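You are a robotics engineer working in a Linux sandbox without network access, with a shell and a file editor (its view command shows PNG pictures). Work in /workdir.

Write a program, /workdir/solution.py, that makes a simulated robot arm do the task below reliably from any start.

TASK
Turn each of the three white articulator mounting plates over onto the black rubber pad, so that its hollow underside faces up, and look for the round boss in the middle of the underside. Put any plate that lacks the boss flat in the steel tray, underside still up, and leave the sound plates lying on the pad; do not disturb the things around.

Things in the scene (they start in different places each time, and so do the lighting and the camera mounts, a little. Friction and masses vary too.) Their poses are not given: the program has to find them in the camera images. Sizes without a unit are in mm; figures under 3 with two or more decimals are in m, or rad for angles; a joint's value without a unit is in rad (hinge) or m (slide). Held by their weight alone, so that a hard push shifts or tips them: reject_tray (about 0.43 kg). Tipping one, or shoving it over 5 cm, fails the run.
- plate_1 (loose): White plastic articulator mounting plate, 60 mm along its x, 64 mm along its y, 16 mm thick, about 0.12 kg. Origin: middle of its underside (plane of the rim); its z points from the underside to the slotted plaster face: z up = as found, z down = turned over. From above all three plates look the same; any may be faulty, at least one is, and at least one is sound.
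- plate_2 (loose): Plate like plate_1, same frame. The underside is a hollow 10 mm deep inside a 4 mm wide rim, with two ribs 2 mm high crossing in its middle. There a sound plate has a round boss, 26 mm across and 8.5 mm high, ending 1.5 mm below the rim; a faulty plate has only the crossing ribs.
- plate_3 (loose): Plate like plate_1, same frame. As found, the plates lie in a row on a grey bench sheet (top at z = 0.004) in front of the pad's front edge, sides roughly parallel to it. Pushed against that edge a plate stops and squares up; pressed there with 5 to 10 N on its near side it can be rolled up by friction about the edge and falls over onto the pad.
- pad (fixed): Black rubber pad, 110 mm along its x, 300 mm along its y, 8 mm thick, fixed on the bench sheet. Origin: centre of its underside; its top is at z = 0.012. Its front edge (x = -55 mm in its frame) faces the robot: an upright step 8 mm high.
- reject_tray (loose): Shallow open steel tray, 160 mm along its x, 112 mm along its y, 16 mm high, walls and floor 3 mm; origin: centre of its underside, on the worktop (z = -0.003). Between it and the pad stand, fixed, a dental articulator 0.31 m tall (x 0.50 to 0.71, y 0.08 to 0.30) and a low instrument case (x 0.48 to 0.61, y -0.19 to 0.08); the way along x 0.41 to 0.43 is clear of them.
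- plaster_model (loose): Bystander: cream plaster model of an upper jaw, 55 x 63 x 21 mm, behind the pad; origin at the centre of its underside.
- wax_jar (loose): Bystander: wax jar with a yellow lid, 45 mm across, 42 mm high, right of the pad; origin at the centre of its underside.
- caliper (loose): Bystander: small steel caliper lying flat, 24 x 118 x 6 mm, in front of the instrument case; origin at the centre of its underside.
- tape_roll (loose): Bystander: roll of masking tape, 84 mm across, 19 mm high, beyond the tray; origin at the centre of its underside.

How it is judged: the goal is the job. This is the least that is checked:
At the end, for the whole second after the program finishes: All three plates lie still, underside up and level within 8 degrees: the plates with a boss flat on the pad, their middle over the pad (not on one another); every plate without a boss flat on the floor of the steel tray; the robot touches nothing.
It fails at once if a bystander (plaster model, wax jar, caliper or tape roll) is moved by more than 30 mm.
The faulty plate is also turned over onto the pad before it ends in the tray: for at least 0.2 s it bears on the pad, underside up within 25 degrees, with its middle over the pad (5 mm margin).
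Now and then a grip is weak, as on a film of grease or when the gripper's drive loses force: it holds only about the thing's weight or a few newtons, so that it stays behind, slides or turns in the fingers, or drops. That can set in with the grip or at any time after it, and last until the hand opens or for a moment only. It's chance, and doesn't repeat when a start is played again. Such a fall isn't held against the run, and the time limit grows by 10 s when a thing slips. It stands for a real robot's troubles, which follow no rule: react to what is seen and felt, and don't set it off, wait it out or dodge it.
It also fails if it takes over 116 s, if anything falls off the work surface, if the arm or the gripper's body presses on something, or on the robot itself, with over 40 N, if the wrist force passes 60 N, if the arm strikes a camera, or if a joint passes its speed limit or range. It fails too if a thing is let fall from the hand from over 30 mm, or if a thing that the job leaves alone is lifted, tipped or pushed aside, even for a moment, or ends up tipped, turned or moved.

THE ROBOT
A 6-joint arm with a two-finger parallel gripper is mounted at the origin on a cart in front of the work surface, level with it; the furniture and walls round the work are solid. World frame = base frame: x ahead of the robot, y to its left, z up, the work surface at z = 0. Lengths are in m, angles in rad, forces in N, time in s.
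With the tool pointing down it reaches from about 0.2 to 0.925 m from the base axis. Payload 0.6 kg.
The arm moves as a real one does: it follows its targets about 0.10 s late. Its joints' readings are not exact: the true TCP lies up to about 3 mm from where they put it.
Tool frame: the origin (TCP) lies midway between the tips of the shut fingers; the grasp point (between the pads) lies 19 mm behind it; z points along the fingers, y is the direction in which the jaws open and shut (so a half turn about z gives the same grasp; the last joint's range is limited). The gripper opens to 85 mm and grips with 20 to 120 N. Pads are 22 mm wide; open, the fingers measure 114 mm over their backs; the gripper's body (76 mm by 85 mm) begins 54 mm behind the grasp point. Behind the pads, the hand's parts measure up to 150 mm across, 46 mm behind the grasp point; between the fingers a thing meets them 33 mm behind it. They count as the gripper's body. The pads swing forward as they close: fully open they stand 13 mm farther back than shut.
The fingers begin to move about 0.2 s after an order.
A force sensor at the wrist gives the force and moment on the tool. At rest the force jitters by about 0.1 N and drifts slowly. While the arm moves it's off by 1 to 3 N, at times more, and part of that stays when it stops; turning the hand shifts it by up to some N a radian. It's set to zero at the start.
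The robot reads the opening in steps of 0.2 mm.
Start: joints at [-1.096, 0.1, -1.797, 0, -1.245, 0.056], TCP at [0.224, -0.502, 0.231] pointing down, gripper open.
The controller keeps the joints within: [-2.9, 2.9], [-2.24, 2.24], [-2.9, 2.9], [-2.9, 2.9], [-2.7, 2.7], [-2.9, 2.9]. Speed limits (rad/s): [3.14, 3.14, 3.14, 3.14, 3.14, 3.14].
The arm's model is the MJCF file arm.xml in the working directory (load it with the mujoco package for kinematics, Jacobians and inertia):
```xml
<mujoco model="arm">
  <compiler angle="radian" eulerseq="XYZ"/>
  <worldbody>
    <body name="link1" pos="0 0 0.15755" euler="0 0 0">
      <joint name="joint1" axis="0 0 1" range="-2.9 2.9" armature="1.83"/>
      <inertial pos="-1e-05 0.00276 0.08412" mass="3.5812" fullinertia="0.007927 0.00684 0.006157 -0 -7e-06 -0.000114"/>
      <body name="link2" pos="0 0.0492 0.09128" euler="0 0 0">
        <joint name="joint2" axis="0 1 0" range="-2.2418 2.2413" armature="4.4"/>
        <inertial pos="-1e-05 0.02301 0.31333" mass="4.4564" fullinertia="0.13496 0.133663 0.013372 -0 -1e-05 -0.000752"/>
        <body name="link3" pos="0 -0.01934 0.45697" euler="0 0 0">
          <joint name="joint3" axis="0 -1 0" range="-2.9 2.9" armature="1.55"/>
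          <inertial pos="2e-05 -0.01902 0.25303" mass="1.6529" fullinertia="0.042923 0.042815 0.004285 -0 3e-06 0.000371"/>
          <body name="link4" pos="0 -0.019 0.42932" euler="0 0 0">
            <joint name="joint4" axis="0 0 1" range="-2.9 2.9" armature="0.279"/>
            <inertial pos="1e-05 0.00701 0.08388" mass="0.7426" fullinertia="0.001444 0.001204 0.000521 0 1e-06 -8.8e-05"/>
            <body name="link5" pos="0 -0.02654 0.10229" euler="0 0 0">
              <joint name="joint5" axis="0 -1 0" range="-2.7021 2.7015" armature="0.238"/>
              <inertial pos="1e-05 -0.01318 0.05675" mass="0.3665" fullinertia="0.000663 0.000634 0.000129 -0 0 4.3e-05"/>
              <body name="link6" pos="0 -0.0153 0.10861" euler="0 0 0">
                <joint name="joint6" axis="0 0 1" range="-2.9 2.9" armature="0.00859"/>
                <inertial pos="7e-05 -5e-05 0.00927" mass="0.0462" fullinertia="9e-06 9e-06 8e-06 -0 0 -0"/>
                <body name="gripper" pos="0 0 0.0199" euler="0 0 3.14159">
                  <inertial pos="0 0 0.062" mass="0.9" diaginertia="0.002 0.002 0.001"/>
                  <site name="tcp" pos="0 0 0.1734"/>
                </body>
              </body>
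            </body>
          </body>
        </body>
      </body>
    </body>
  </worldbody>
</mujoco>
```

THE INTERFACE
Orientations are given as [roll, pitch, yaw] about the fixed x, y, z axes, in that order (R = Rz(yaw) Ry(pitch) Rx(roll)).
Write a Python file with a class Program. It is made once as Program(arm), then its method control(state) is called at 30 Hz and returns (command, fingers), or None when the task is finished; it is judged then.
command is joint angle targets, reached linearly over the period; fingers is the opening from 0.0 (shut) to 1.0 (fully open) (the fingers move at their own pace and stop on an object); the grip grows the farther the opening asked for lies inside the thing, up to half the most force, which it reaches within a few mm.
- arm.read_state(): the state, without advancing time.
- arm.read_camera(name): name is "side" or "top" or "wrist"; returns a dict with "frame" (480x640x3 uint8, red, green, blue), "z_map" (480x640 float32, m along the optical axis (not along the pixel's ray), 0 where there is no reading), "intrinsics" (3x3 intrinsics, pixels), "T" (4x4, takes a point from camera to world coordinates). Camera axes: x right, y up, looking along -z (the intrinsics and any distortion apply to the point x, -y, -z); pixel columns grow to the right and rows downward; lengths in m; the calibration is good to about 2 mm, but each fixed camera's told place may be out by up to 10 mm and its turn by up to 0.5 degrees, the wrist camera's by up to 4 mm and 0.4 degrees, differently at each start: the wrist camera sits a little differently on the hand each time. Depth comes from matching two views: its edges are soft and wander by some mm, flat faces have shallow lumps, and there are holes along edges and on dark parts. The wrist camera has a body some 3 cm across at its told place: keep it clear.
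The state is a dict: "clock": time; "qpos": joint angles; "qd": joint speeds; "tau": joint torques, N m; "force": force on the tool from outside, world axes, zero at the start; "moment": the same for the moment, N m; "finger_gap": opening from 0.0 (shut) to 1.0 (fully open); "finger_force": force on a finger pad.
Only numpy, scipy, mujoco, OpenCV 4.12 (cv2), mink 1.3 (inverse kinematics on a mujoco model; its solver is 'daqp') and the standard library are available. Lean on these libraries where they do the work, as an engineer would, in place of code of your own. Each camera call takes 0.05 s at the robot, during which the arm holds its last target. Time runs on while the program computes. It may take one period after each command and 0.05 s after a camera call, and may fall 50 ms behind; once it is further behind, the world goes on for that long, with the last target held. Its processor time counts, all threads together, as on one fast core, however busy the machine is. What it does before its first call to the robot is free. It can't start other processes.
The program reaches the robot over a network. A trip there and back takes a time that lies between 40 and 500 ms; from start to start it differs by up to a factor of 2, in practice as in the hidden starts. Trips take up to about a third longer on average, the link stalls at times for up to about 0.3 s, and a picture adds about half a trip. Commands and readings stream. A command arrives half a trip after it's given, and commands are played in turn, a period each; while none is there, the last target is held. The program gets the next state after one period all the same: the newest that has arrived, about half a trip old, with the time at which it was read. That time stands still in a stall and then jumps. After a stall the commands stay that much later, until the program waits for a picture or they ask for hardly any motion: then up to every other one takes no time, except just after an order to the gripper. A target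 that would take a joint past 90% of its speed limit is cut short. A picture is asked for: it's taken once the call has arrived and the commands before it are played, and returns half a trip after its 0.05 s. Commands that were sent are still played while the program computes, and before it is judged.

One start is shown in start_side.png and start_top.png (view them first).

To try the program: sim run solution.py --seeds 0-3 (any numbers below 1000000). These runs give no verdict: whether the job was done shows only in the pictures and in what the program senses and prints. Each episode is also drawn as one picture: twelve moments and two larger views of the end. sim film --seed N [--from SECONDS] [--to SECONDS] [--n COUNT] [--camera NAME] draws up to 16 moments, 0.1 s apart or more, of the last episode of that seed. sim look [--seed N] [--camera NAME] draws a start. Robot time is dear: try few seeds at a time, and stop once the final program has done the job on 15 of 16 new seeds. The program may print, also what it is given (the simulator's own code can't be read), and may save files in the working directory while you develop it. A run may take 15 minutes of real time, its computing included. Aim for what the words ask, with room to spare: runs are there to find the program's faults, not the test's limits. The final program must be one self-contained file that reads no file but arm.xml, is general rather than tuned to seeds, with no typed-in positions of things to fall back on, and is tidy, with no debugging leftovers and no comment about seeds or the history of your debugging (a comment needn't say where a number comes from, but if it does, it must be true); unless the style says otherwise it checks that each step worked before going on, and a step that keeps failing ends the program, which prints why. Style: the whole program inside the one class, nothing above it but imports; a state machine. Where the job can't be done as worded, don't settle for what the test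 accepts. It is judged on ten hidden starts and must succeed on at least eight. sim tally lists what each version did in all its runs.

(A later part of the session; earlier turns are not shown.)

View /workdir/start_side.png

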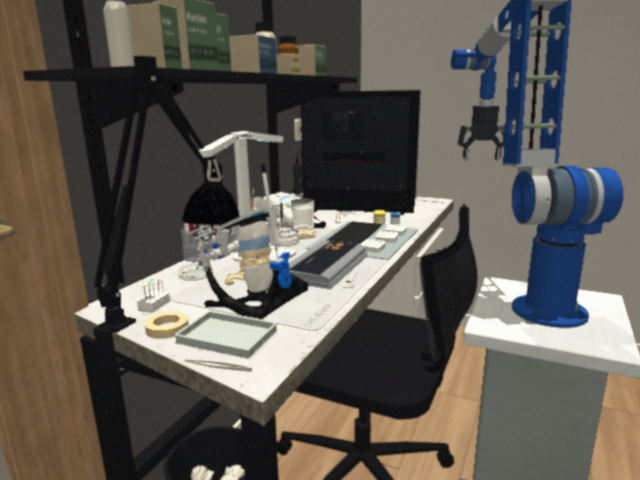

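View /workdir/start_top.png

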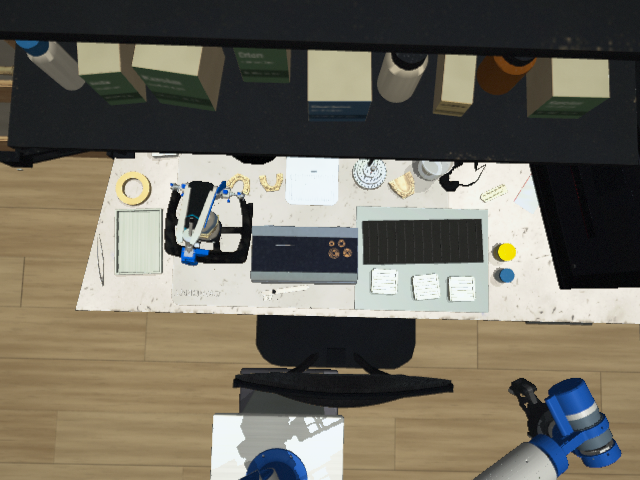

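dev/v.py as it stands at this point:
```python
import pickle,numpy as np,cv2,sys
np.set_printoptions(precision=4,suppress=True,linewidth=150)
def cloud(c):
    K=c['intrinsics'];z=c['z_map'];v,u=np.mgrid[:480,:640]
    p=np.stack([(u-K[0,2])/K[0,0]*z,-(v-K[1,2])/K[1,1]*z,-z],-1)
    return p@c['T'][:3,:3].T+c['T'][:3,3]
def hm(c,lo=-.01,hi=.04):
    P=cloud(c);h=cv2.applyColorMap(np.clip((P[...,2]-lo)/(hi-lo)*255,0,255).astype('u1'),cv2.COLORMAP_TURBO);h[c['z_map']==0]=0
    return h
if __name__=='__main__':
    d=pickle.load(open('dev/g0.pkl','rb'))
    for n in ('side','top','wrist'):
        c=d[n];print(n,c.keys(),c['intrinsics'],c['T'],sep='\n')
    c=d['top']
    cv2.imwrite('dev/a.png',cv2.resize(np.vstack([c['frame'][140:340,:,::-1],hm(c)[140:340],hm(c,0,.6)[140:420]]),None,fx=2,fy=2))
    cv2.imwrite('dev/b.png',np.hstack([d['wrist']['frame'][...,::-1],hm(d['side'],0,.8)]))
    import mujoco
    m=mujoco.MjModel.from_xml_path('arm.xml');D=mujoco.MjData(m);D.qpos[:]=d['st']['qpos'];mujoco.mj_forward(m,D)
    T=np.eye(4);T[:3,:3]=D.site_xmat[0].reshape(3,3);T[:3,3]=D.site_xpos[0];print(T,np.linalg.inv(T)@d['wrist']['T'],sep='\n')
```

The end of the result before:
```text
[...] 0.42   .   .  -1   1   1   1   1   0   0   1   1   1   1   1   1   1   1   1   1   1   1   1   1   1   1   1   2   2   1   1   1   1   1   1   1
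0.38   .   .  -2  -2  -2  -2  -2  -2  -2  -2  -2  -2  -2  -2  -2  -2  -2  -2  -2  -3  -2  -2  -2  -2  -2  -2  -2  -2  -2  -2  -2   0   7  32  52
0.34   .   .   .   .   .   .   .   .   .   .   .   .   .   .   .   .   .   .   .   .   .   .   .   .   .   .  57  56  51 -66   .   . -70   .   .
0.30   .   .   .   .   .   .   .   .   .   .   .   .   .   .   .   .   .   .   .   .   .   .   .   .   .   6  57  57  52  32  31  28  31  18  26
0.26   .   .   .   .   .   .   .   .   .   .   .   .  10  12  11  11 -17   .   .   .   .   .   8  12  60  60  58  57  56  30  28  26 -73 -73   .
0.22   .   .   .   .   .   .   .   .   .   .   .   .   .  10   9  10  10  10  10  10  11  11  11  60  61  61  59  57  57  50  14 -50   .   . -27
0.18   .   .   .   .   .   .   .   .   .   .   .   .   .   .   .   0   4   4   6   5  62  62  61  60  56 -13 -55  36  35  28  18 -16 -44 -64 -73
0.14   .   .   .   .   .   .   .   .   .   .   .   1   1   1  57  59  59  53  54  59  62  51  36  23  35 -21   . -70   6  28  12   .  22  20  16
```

```bash
cd /workdir; python - <<'E'
import cv2,numpy as np
I=[cv2.imread(f'pics/look_{i}.png') for i in range(1,13)];print(I[0].shape)
s=I[0].shape[1]/640
I=[cv2.resize(i[int(160*s):int(335*s),int(70*s):int(550*s)],(720,262)) for i in I]
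cv2.imwrite('dev/a.png',np.vstack([np.hstack(I[k:k+2]) for k in range(0,12,2)]))
E
```

View /workdir/dev/a.png

```text
(480, 640, 3)
```

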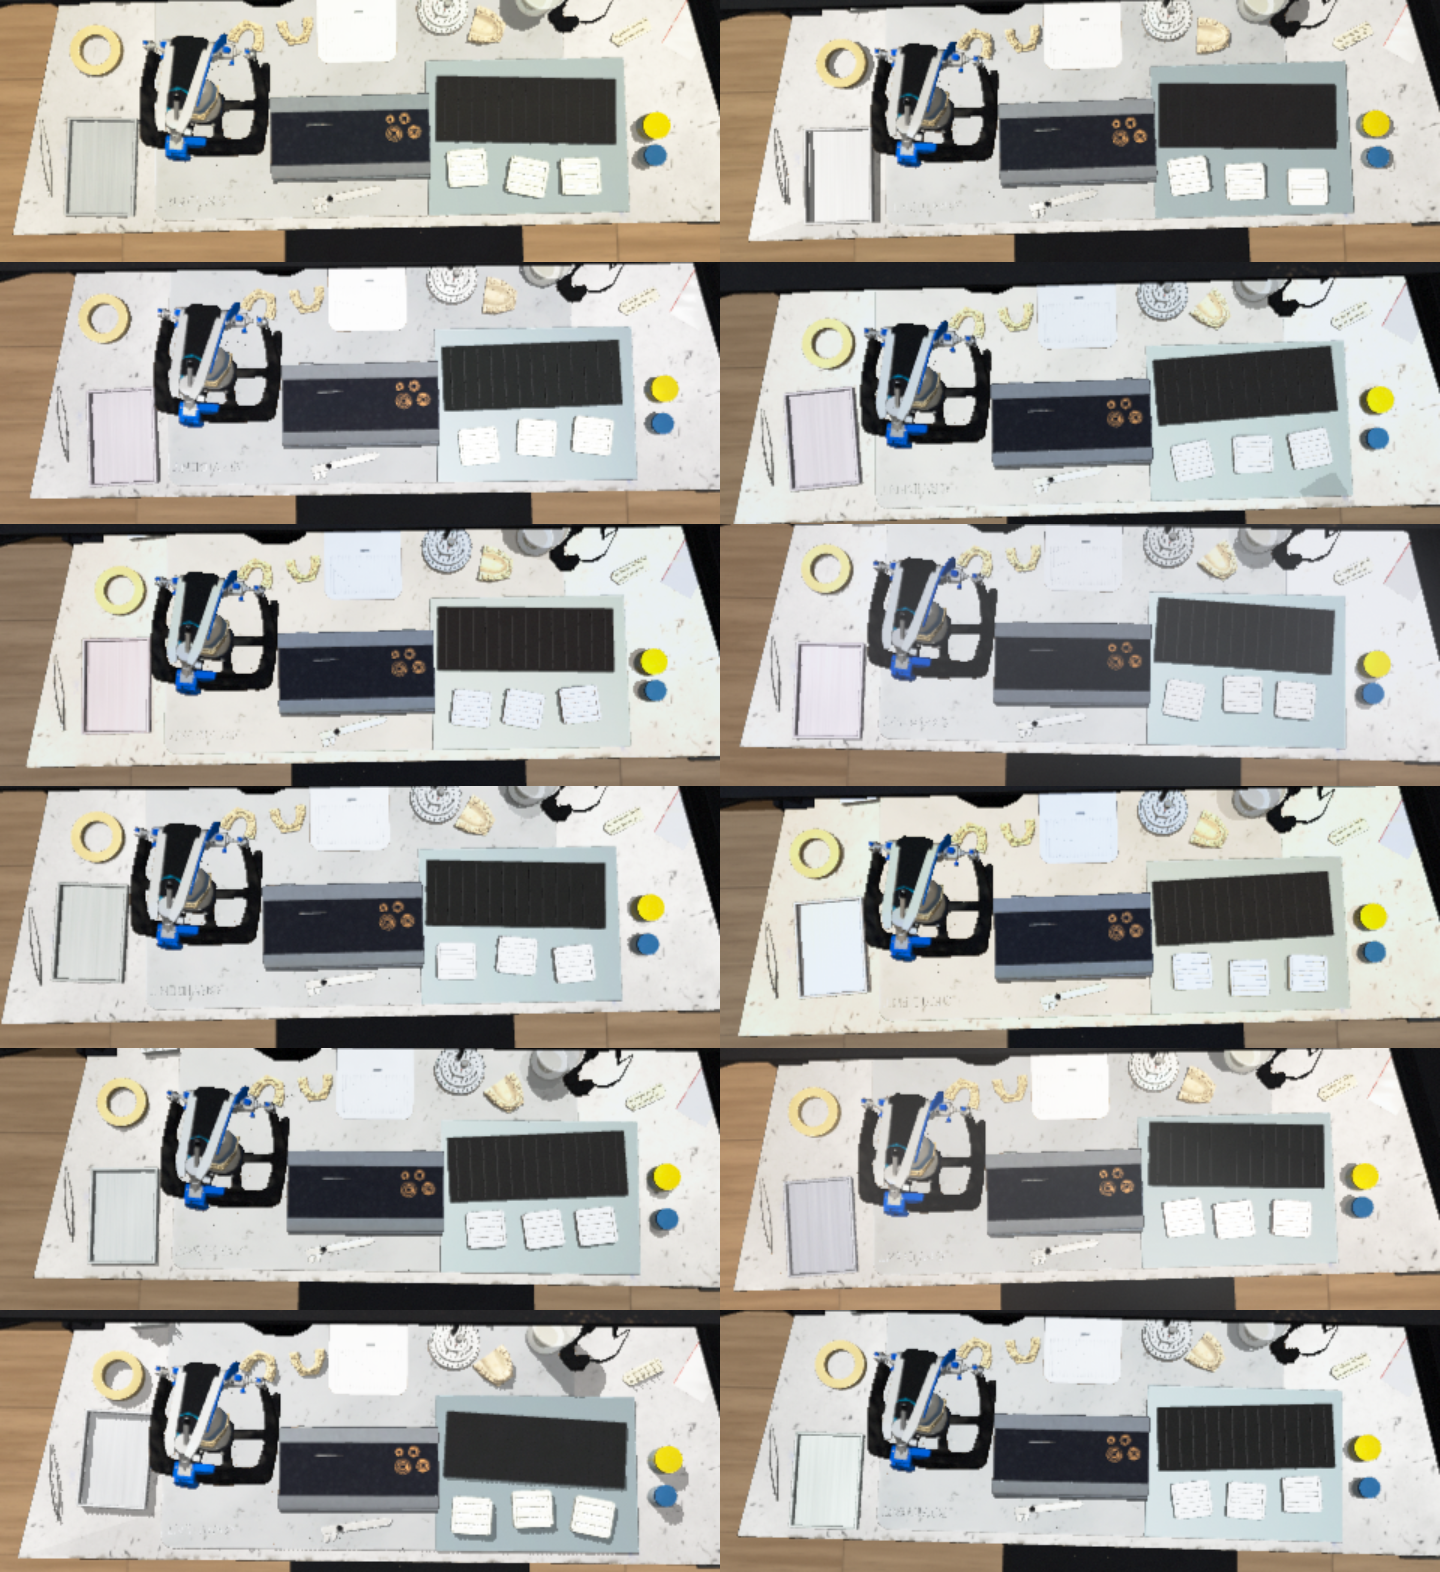

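```bash
cd /workdir; cat > dev/base.py <<'E'
import numpy as np, pickle, time, mujoco, mink
from scipy.spatial.transform import Rotation
class Program:
    def __init__(s, arm):
        s.arm=arm; s.m=mujoco.MjModel.from_xml_path('arm.xml'); s.cfg=mink.Configuration(s.m)
        s.task=mink.FrameTask('tcp','site',1.,.3); s.g=None; s.f=1.; s.D={}
    def rot(s,yaw,tilt):
        return Rotation.from_euler('ZYX',[yaw,-tilt,np.pi]).as_matrix()
    def ik(s,p,q):
        s.cfg.update(q); s.task.set_target(mink.SE3.from_rotation_and_translation(mink.SO3.from_matrix(s.rot(*p[3:])),p[:3]))
        for i in range(20):
            v=mink.solve_ik(s.cfg,[s.task],1.,'daqp',damping=1e-8); s.cfg.integrate_inplace(v,1.)
            if abs(v).max()<2e-3:break
        return s.cfg.q.copy()
    def move(s,p,T):
        p=np.array(p,float);p0=s.p;n=int(T*30)
        for i in range(1,n+1):
            u=.5-.5*np.cos(np.pi*i/n); s.p=p0+(p-p0)*u; s.q=s.ik(s.p,s.q); yield
    def wait(s,T):
        for i in range(int(T*30)): yield
    def snap(s,k,n='wrist'):
        yield from s.wait(.5)
        c=s.arm.read_camera(n);c['st']=s.arm.read_state();c['p']=s.p;s.D[k]=c
    def control(s,st):
        s.st=st
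        if s.g is None:
            s.q=st['qpos'].copy(); s.p=np.array([.2234,-.5019,.2306,-1.152,0]); s.g=s.run()
        try: next(s.g)
        except StopIteration:
            pickle.dump(s.D,open('/workdir/dev/g1.pkl','wb')); return None
        return s.q,s.f
    def tcp(s):
        s.cfg.update(s.st['qpos']);return s.cfg.get_transform_frame_to_world('tcp','site').translation()
E
cat dev/base.py - > dev/e1.py <<'E'
    def run(s):
        np.set_printoptions(precision=4,suppress=True)
        yield from s.snap('top','top')
        yield from s.snap('w0')
        yield from s.move([.52,-.34,.22,0,.15],2); yield from s.snap('a')
        yield from s.move([.50,-.34,.2,0,.8],2); yield from s.snap('b')
        yield from s.move([.44,-.34,.06,0,.6],2); yield from s.snap('c')
        yield from s.move([.44,-.34,.05,0,.95],1.5); yield from s.snap('d'); yield from s.snap('side','side')
        s.f=0
        yield from s.move([.56,-.34,.04,0,.0],3); yield from s.snap('e')
        yield from s.move([.56,-.34,.02,0,.0],1); yield from s.wait(.5)
        f0=s.st['force'].copy()
        for i in range(100):
            s.p[2]-=.0002; s.q=s.ik(s.p,s.q); yield
            if i%2:print(s.st['clock'],round(s.p[2],4),s.tcp(),s.st['force']-f0)
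            if s.st['force'][2]-f0[2]>5:break
        for i in range(8):
            yield from s.wait(.1);print(s.st['clock'],round(s.p[2],4),s.tcp(),s.st['force']-f0)
        s.f=1
        yield from s.move([.42,-.3,.2,0,.0],1.5)
        yield from s.move([.42,.36,.2,0,.3],3); yield from s.snap('f')
E
sim run dev/e1.py --seeds 10; python - <<'E'
import sys;sys.path.insert(0,'dev')
from v import *
d=pickle.load(open('dev/g1.pkl','rb'))
cv2.imwrite('dev/a.png',np.vstack([np.hstack([d[k]['frame'][...,::-1],hm(d[k],-.005,.03 if k!='b' else .15)]) for k in 'abc']))
cv2.imwrite('dev/b.png',np.vstack([np.hstack([d[k]['frame'][...,::-1],hm(d[k],-.005,.03 if k=='f' else .1)]) for k in 'def']))
E
```

View /workdir/dev/a.png

View /workdir/dev/b.png

```text
seed 10: ran (27.88 s)
  peaks (forces smoothed over 0.04 s; joint_speed as a share of its limit): {'wrist_N': 15.7, 'joint_speed': 0.42}
  printed:
    18.7417 0.0196 [ 0.56 -0.34  0.02] [ 0.1478 -0.0169 -0.1321]
    18.8083 0.0192 [ 0.56 -0.34  0.02] [-0.0173  0.1402 -0.1004]
    18.875 0.0188 [ 0.56 -0.34  0.02] [ 0.1099 -0.0684 -0.0384]
    18.9333 0.0184 [ 0.56 -0.34  0.02] [-0.3109  0.0932 -0.2136]
    18.9917 0.018 [ 0.5601 -0.34    0.0199] [ 0.0601  0.0101 -0.4345]
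    19.075 0.0176 [ 0.5601 -0.34    0.0196] [-0.1645  0.2139  0.0871]
    19.125 0.0172 [ 0.5601 -0.34    0.0193] [-0.011   0.1928 -0.2696]
    19.2083 0.0168 [ 0.5601 -0.34    0.0187] [-0.2172  0.0799 -0.2769]
    19.2583 0.0164 [ 0.56   -0.34    0.0184] [0.0472 0.0074 0.1696]
    19.3417 0.016 [ 0.56   -0.34    0.0179] [-0.2114  0.2511  0.0047]
    19.3917 0.0156 [ 0.56   -0.34    0.0175] [ 0.2144  0.07   -0.0996]
    19.475 0.0152 [ 0.56  -0.34   0.017] [0.062  0.1124 0.2261]
    19.5417 0.0148 [ 0.56   -0.34    0.0166] [-0.2384 -0.0308  0.0576]
    19.6 0.0144 [ 0.56   -0.34    0.0163] [-0.0885 -0.0604 -0.3328]
    19.675 0.014 [ 0.56   -0.34    0.0158] [-0.3703  0.1716 -0.225 ]
    19.75 0.0136 [ 0.56   -0.34    0.0154] [-0.1088 -0.06   -0.6207]
    19.775 0.0132 [ 0.56   -0.34    0.0152] [-0.1859  0.1599 -0.32  ]
    19.8417 0.0128 [ 0.56   -0.34    0.0148] [-0.1015  0.0645  0.1601]
    19.9167 0.0124 [ 0.56   -0.34    0.0144] [-0.4044 -0.3179 -0.2931]
    19.9667 0.012 [ 0.56   -0.34    0.0141] [-0.4234 -0.1939 -0.3188]
    20.0583 0.0116 [ 0.56   -0.34    0.0135] [-0.2487 -0.0884 -0.078 ]
    20.1417 0.0112 [ 0.56  -0.34   0.013] [ 0.0857  0.3983 -0.452 ]
    20.2083 0.0108 [ 0.56   -0.34    0.0126] [-0.0432  0.004   0.1002]
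    20.275 0.0104 [ 0.56   -0.34    0.0125] [-0.7103  1.117   4.1621]
    20.325 0.01 [ 0.56   -0.34    0.0125] [-1.0122  1.2337  4.7591]
    20.4583 0.0098 [ 0.56   -0.34    0.0124] [-2.6016  1.9712  9.5789]
    20.5833 0.0098 [ 0.5601 -0.34    0.0124] [-3.6207  2.9337 13.2501]
    20.65 0.0098 [ 0.5601 -0.34    0.0124] [-4.1671  3.419  14.6487]
    20.7667 0.0098 [ 0.5601 -0.34    0.0124] [-4.4444  3.6111 14.7194]
    20.875 0.0098 [ 0.5601 -0.34    0.0124] [-4.3618  3.3985 14.8313]
    20.9667 0.0098 [ 0.5601 -0.34    0.0124] [-4.5716  3.6991 14.8798]
    21.0583 0.0098 [ 0.5601 -0.34    0.0124] [-4.2483  3.8017 14.7305]
    21.1667 0.0098 [ 0.5601 -0.34    0.0124] [-4.4518  3.4122 14.901 ]
seed 10 drawn, picture: /workdir/pics/film_2_10.png
1 run
```

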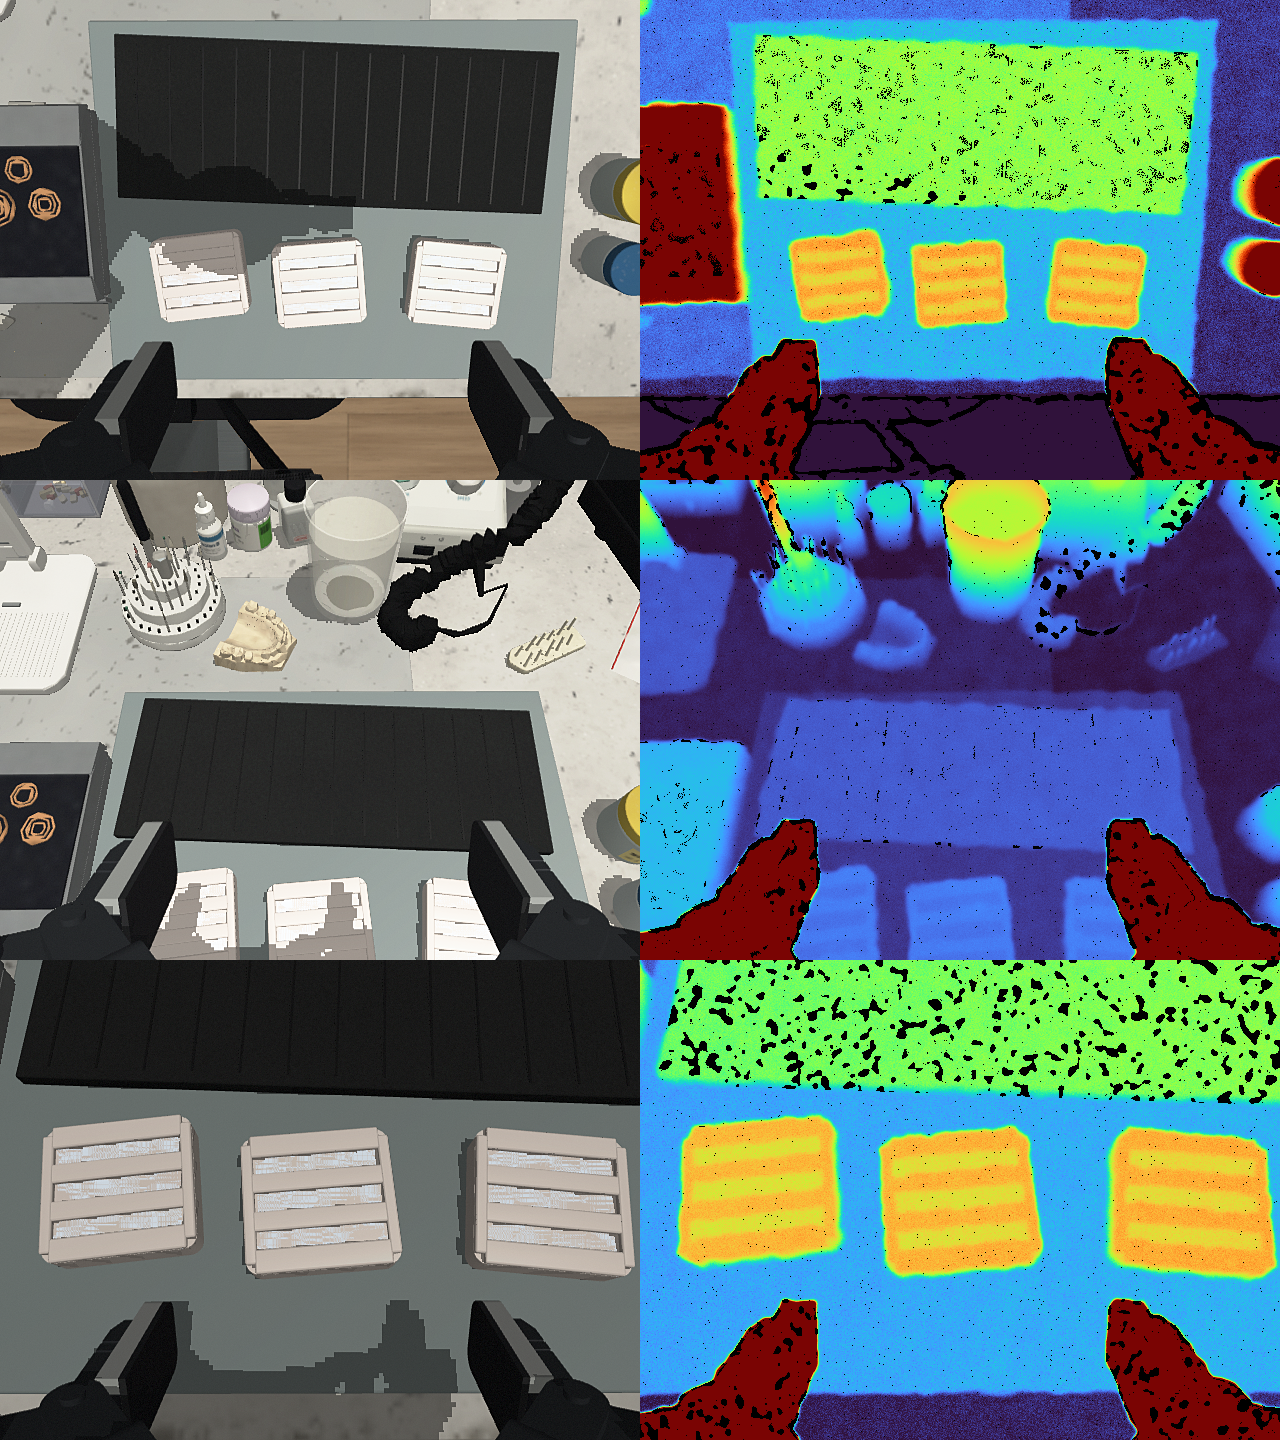

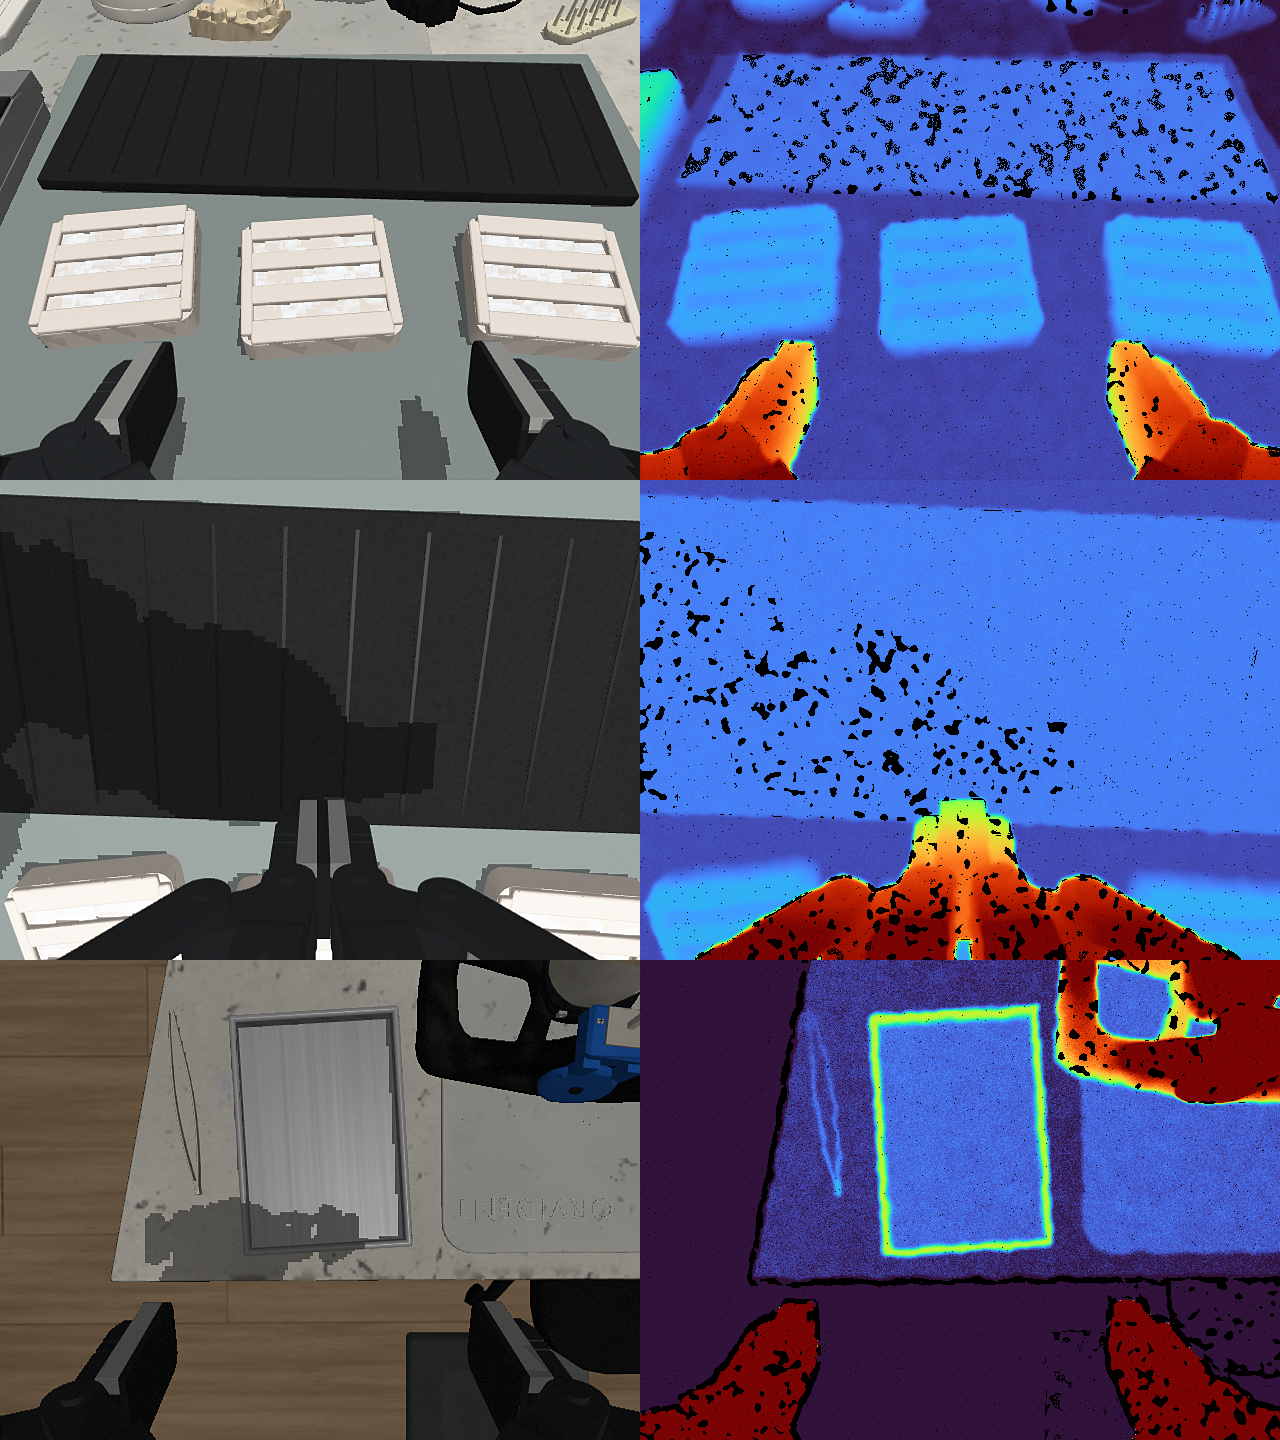

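```bash
cd /workdir; cat > dev/an.py <<'E'
import sys;sys.path.insert(0,'dev')
from v import *
import mujoco
m=mujoco.MjModel.from_xml_path('arm.xml');D=mujoco.MjData(m)
def fk(q):
    D.qpos[:]=q;mujoco.mj_forward(m,D);T=np.eye(4);T[:3,:3]=D.site_xmat[0].reshape(3,3);T[:3,3]=D.site_xpos[0];return T
d=pickle.load(open('dev/g1.pkl','rb'));d0=pickle.load(open('dev/g0.pkl','rb'));d0['wrist']['st']=d0['st'];d['s0']=d0['wrist']
for k in ['s0','w0','a','d','e']:
    c=dict(d[k]);c['T']=np.linalg.inv(fk(c['st']['qpos']))@c['T'];print(k,c['T'][:3].ravel(),c['intrinsics'].ravel())
    P=cloud(c)*1e3;ok=(c['z_map']>0)&(c['z_map']<.185)
    g=c['frame'].mean(2)
    for s in (-1,1):
        Q=P[ok&(P[...,1]*s>0)]
        if k in('s0','a','e'):
          for z in range(0,-70,-5):
            q=Q[abs(Q[:,2]-z)<2.5]
            if len(q)>10:print('  ',s,z,len(q),np.percentile(q[:,0],[2,50,98]).round(1),np.percentile(q[:,1],[2,50,98]).round(1))
        q=Q[(abs(Q[:,0])<6)&(Q[:,2]>-42)&(Q[:,2]<-22)&(abs(Q[:,1])<50)]
        print(' inner',len(q),np.median(q[:,1]))
for k in 'acd':
    c=d[k];P=cloud(c);ok=c['z_map']>0;z=P[...,2]
    reg=ok&(abs(P[...,1]+.35)<.15)&(abs(P[...,0]-.53)<.11)
    print(k,'sheet',np.median(z[reg&(abs(z-.004)<.004)]),'pad',np.median(z[reg&(abs(z-.013)<.003)]))
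    n,l=cv2.connectedComponents((reg&(z>.017)&(z<.03)).astype('u1'))
    for i in range(1,n):
        if (l==i).sum()>1500:print(np.hstack(cv2.minAreaRect((P[l==i][:,:2]*1e3).astype('f4'))),np.percentile(z[l==i],75))
cv2.imwrite('dev/a.png',cv2.resize(np.vstack([(255*(d[k]['frame'][310:,:,::-1]/255)**.5).astype('u1') for k in ['s0','w0','a','e']]),None,fx=2,fy=2,interpolation=0))
E
python dev/an.py
```

View /workdir/dev/a.png

```text
s0 [-0.0006  0.9521  0.3057  0.08    1.      0.0006 -0.0001 -0.004  -0.0003  0.3057 -0.9521 -0.143 ] [515.0301   0.     318.4647   0.     515.0301 241.6146   0.       0.       1.    ]
   -1 0 21 [-43.8 -10.1   0.6] [-104.2  -56.3  -46.2]
   -1 -5 34 [-44.8  -8.7   3. ] [-81.3 -48.  -44.5]
   -1 -10 56 [-36.   -3.1   6. ] [-93.4 -44.6 -43.2]
   -1 -15 103 [-30.9   1.3   8.7] [-72.3 -43.4 -41.9]
   -1 -20 354 [-25.7   3.5  11. ] [-85.1 -41.9 -41.2]
   -1 -25 607 [-11.3   6.8  11.4] [-58.9 -42.  -41.2]
   -1 -30 830 [-12.8   7.3  11.3] [-59.8 -43.  -41.1]
   -1 -35 854 [-12.5   7.1  11.1] [-63.7 -42.8 -41.1]
   -1 -40 972 [-9.7  7.2 11.4] [-63.6 -43.3 -41.2]
   -1 -45 1128 [-6.5  7.3 11.3] [-60.  -43.3 -41.1]
   -1 -50 1008 [-3.1  8.6 11.4] [-66.2 -43.  -41.1]
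   -1 -55 836 [ 1.5  9.2 12.1] [-66.3 -44.5 -40.9]
   -1 -60 1511 [ 5.6 11.4 13.6] [-63.5 -49.6 -39.8]
   -1 -65 1803 [ 6.8 11.7 13.1] [-62.7 -47.1 -37. ]
 inner 834 -41.63927927339623
   1 0 24 [-39.1 -11.8   0.5] [48.8 54.4 85.5]
   1 -5 37 [-37.7  -8.8   3.5] [46.8 49.6 76.5]
   1 -10 71 [-26.2  -4.8   5.5] [45.2 48.3 82.5]
   1 -15 123 [-21.    0.5   8.8] [43.5 45.2 77.3]
   1 -20 517 [-15.3   3.8  10.8] [42.8 43.6 59.5]
   1 -25 773 [-11.6   5.8  11.2] [42.7 43.8 59.2]
   1 -30 921 [-11.2   6.5  11.2] [42.9 43.9 58.8]
   1 -35 1041 [-10.2   7.   11.3] [43.  44.1 58.7]
   1 -40 1057 [-9.5  6.9 11.5] [43.1 44.3 58.3]
   1 -45 1119 [-9.   7.2 11.3] [43.  44.2 57.1]
   1 -50 1445 [-5.   8.4 11.4] [42.9 44.4 55.1]
   1 -55 705 [ 0.8  9.3 12.6] [43.  46.1 57.7]
   1 -60 1200 [ 6.9 12.  14. ] [41.9 49.4 58. ]
   1 -65 1464 [ 8.1 11.8 12.9] [39.5 47.2 56.1]
 inner 1137 43.57367379380386
w0 [-0.0005  0.9521  0.3057  0.08    1.      0.0006 -0.0001 -0.004  -0.0003  0.3057 -0.9521 -0.143 ] [515.0301   0.     318.4647   0.     515.0301 241.6146   0.       0.       1.    ]
 inner 901 -45.4428253281038
 inner 1092 39.622623419288104
a [-0.0005  0.9522  0.3056  0.08    1.      0.0006 -0.0002 -0.004  -0.0004  0.3056 -0.9522 -0.1431] [515.0301   0.     318.4647   0.     515.0301 241.6146   0.       0.       1.    ]
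   -1 0 30 [-44.7 -10.    1.7] [-84.3 -55.8 -49.4]
   -1 -5 70 [-37.8  -8.    4.5] [-76.4 -49.1 -47.9]
   -1 -10 72 [-31.4  -0.8   6.7] [-72.9 -50.4 -46.3]
   -1 -15 219 [-21.    1.6   9.4] [-75.9 -46.2 -45.3]
   -1 -20 462 [-16.1   6.1  10.4] [-66.8 -45.8 -44.9]
   -1 -25 697 [-13.3   6.4  10.7] [-65.2 -46.4 -45. ]
   -1 -30 871 [-11.5   6.5  10.7] [-62.  -46.3 -45. ]
   -1 -35 893 [-10.    6.3  11. ] [-62.5 -46.1 -45. ]
   -1 -40 1102 [-8.2  6.3 11.1] [-63.2 -46.4 -44.9]
   -1 -45 866 [-3.7  7.8 11. ] [-64.2 -46.9 -44.7]
   -1 -50 909 [ 0.6  8.2 11. ] [-68.5 -47.4 -44.8]
   -1 -55 805 [ 3.9 11.1 12.8] [-68.  -51.1 -42.5]
   -1 -60 1806 [ 5.7 10.9 13.2] [-66.4 -54.4 -41.9]
   -1 -65 1351 [ 6.6 11.4 12.7] [-61.8 -47.7 -38.5]
 inner 947 -45.35809040621085
   1 0 34 [-35.2 -10.9   0.5] [43.6 49.6 66.8]
   1 -5 48 [-22.5  -3.5   4.3] [41.9 46.7 64.3]
   1 -10 78 [-26.9  -2.3   7.2] [40.6 42.7 72.1]
   1 -15 234 [-23.4   2.    9.8] [39.3 40.1 72.7]
   1 -20 555 [-14.5   5.8  10.9] [39.3 40.  55.5]
   1 -25 758 [-11.3   6.5  11. ] [39.3 40.1 57.7]
   1 -30 853 [-11.4   6.1  11.1] [39.1 40.2 55.9]
   1 -35 902 [-9.8  6.1 11. ] [39.  39.9 54. ]
   1 -40 1040 [-7.7  6.8 11. ] [39.1 40.  52.9]
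   1 -45 863 [-4.8  8.7 11. ] [39.1 40.5 56.9]
   1 -50 933 [-0.3  7.8 11.3] [39.1 42.  59.3]
   1 -55 783 [ 4.4 11.3 13.4] [37.1 45.8 59.5]
   1 -60 1896 [ 5.8 11.2 13.2] [36.4 47.9 58.9]
   1 -65 1404 [ 6.6 11.5 12.6] [34.1 42.8 55.7]
 inner 1141 39.59303105459172
d [-0.0004  0.9521  0.3057  0.08    1.      0.0005 -0.0002 -0.0039 -0.0004  0.3057 -0.9521 -0.1431] [515.0301   0.     318.4647   0.     515.0301 241.6146   0.       0.       1.    ]
 inner 1053 -45.30486664599127
 inner 1242 39.80292023419493
e [-0.0006  0.9521  0.3057  0.08    1.      0.0006 -0.0001 -0.004  -0.0003  0.3057 -0.9521 -0.143 ] [515.0301   0.     318.4647   0.     515.0301 241.6146   0.       0.       1.    ]
   -1 0 123 [-51.3  -0.3   9.5] [-87.6 -14.6  -0.3]
   -1 -5 292 [-44.2   9.8  11. ] [-81.9  -7.   -0.3]
   -1 -10 491 [-38.6   9.9  11. ] [-75.5  -7.3  -0.3]
   -1 -15 483 [-33.3   7.1  10.8] [-69.  -10.2  -0.2]
   -1 -20 499 [-26.7  10.   11.1] [-55.7  -8.1  -0.3]
   -1 -25 595 [-21.2  10.   11.3] [-41.1  -7.7  -0.3]
   -1 -30 596 [-18.1  10.1  11.2] [-57.6  -7.3  -0.3]
   -1 -35 1383 [-12.8   6.9  10.9] [-31.1  -3.4  -0.3]
   -1 -40 850 [-11.6   6.7  12.2] [-50.   -6.   -0.4]
   -1 -45 1755 [-7.8 10.6 13. ] [-38.9 -11.1  -0.2]
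   -1 -50 2064 [-2.8 11.3 13.2] [-41.3 -23.1  -0.2]
   -1 -55 3288 [-0.2 10.8 12.2] [-41.5 -26.2  -6.2]
   -1 -60 1955 [ 5.  11.2 14.1] [-47.3 -32.6  -6.4]
   -1 -65 2217 [ 8.2 11.6 17. ] [-48.7 -35.   -6.7]
 inner 851 -3.380612324347523
   1 0 110 [-45.8 -17.6   9.4] [ 0.8 18.7 85.2]
   1 -5 157 [-40.5   6.3  10.8] [ 0.1  4.3 78.6]
   1 -10 232 [-32.3   6.8  10.8] [ 0.2  5.4 70.2]
   1 -15 317 [-26.1   6.9  10.6] [ 0.2  6.1 64.8]
   1 -20 394 [-14.2   6.5  10.9] [ 0.2  5.8 48.9]
   1 -25 342 [-14.7   6.7  11.1] [ 0.2  4.9 53. ]
   1 -30 322 [-12.7   7.6  11.2] [ 0.2  4.5 54.3]
   1 -35 314 [-9.7 10.1 11.4] [ 0.2  3.3 52. ]
   1 -40 396 [-7.  11.1 12.7] [ 0.3  6.5 50.2]
   1 -45 1113 [-6.3 11.4 13.4] [ 0.2  7.8 38.2]
   1 -50 2000 [-4.1 11.4 13.3] [ 0.2 17.5 37.1]
   1 -55 3325 [-0.2 10.8 12.4] [ 0.5 20.5 35.6]
   1 -60 2060 [ 5.7 11.3 13.8] [ 0.9 25.9 41.3]
   1 -65 2441 [ 8.9 11.5 16.9] [ 1.2 28.8 42.8]
 inner 231 20.523059021585034
a sheet 0.0036157858686065025 pad 0.011791523552712069
[ 494.9002 -251.9073   59.6667   64.4132    7.9385] 0.01953949507446684
[ 489.9871 -433.5757   64.4945   60.0674   85.3234] 0.01954040417989067
[ 489.6133 -336.3561   58.8344   63.1052    4.3438] 0.019546888111149685
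c sheet 0.0030014175906905027 pad 0.0111021448279508
[ 493.5395 -251.8757   60.763    64.574     6.0445] 0.01883854849659196
[ 488.1055 -336.2801   60.1749   63.1771    5.2052] 0.01910252673156118
[ 487.8533 -433.3583   65.1541   60.5265   84.3049] 0.01942457675755408
d sheet 0.0025596558170510875 pad 0.010783536129721799
[ 493.2535 -251.5535   61.5884   64.024     5.369 ] 0.01828914085104047
[ 487.884  -335.5068   60.2572   63.3912    4.0488] 0.018610832689521822
[ 487.5652 -432.6255   65.8243   61.6763   84.8808] 0.01887866164689596
```

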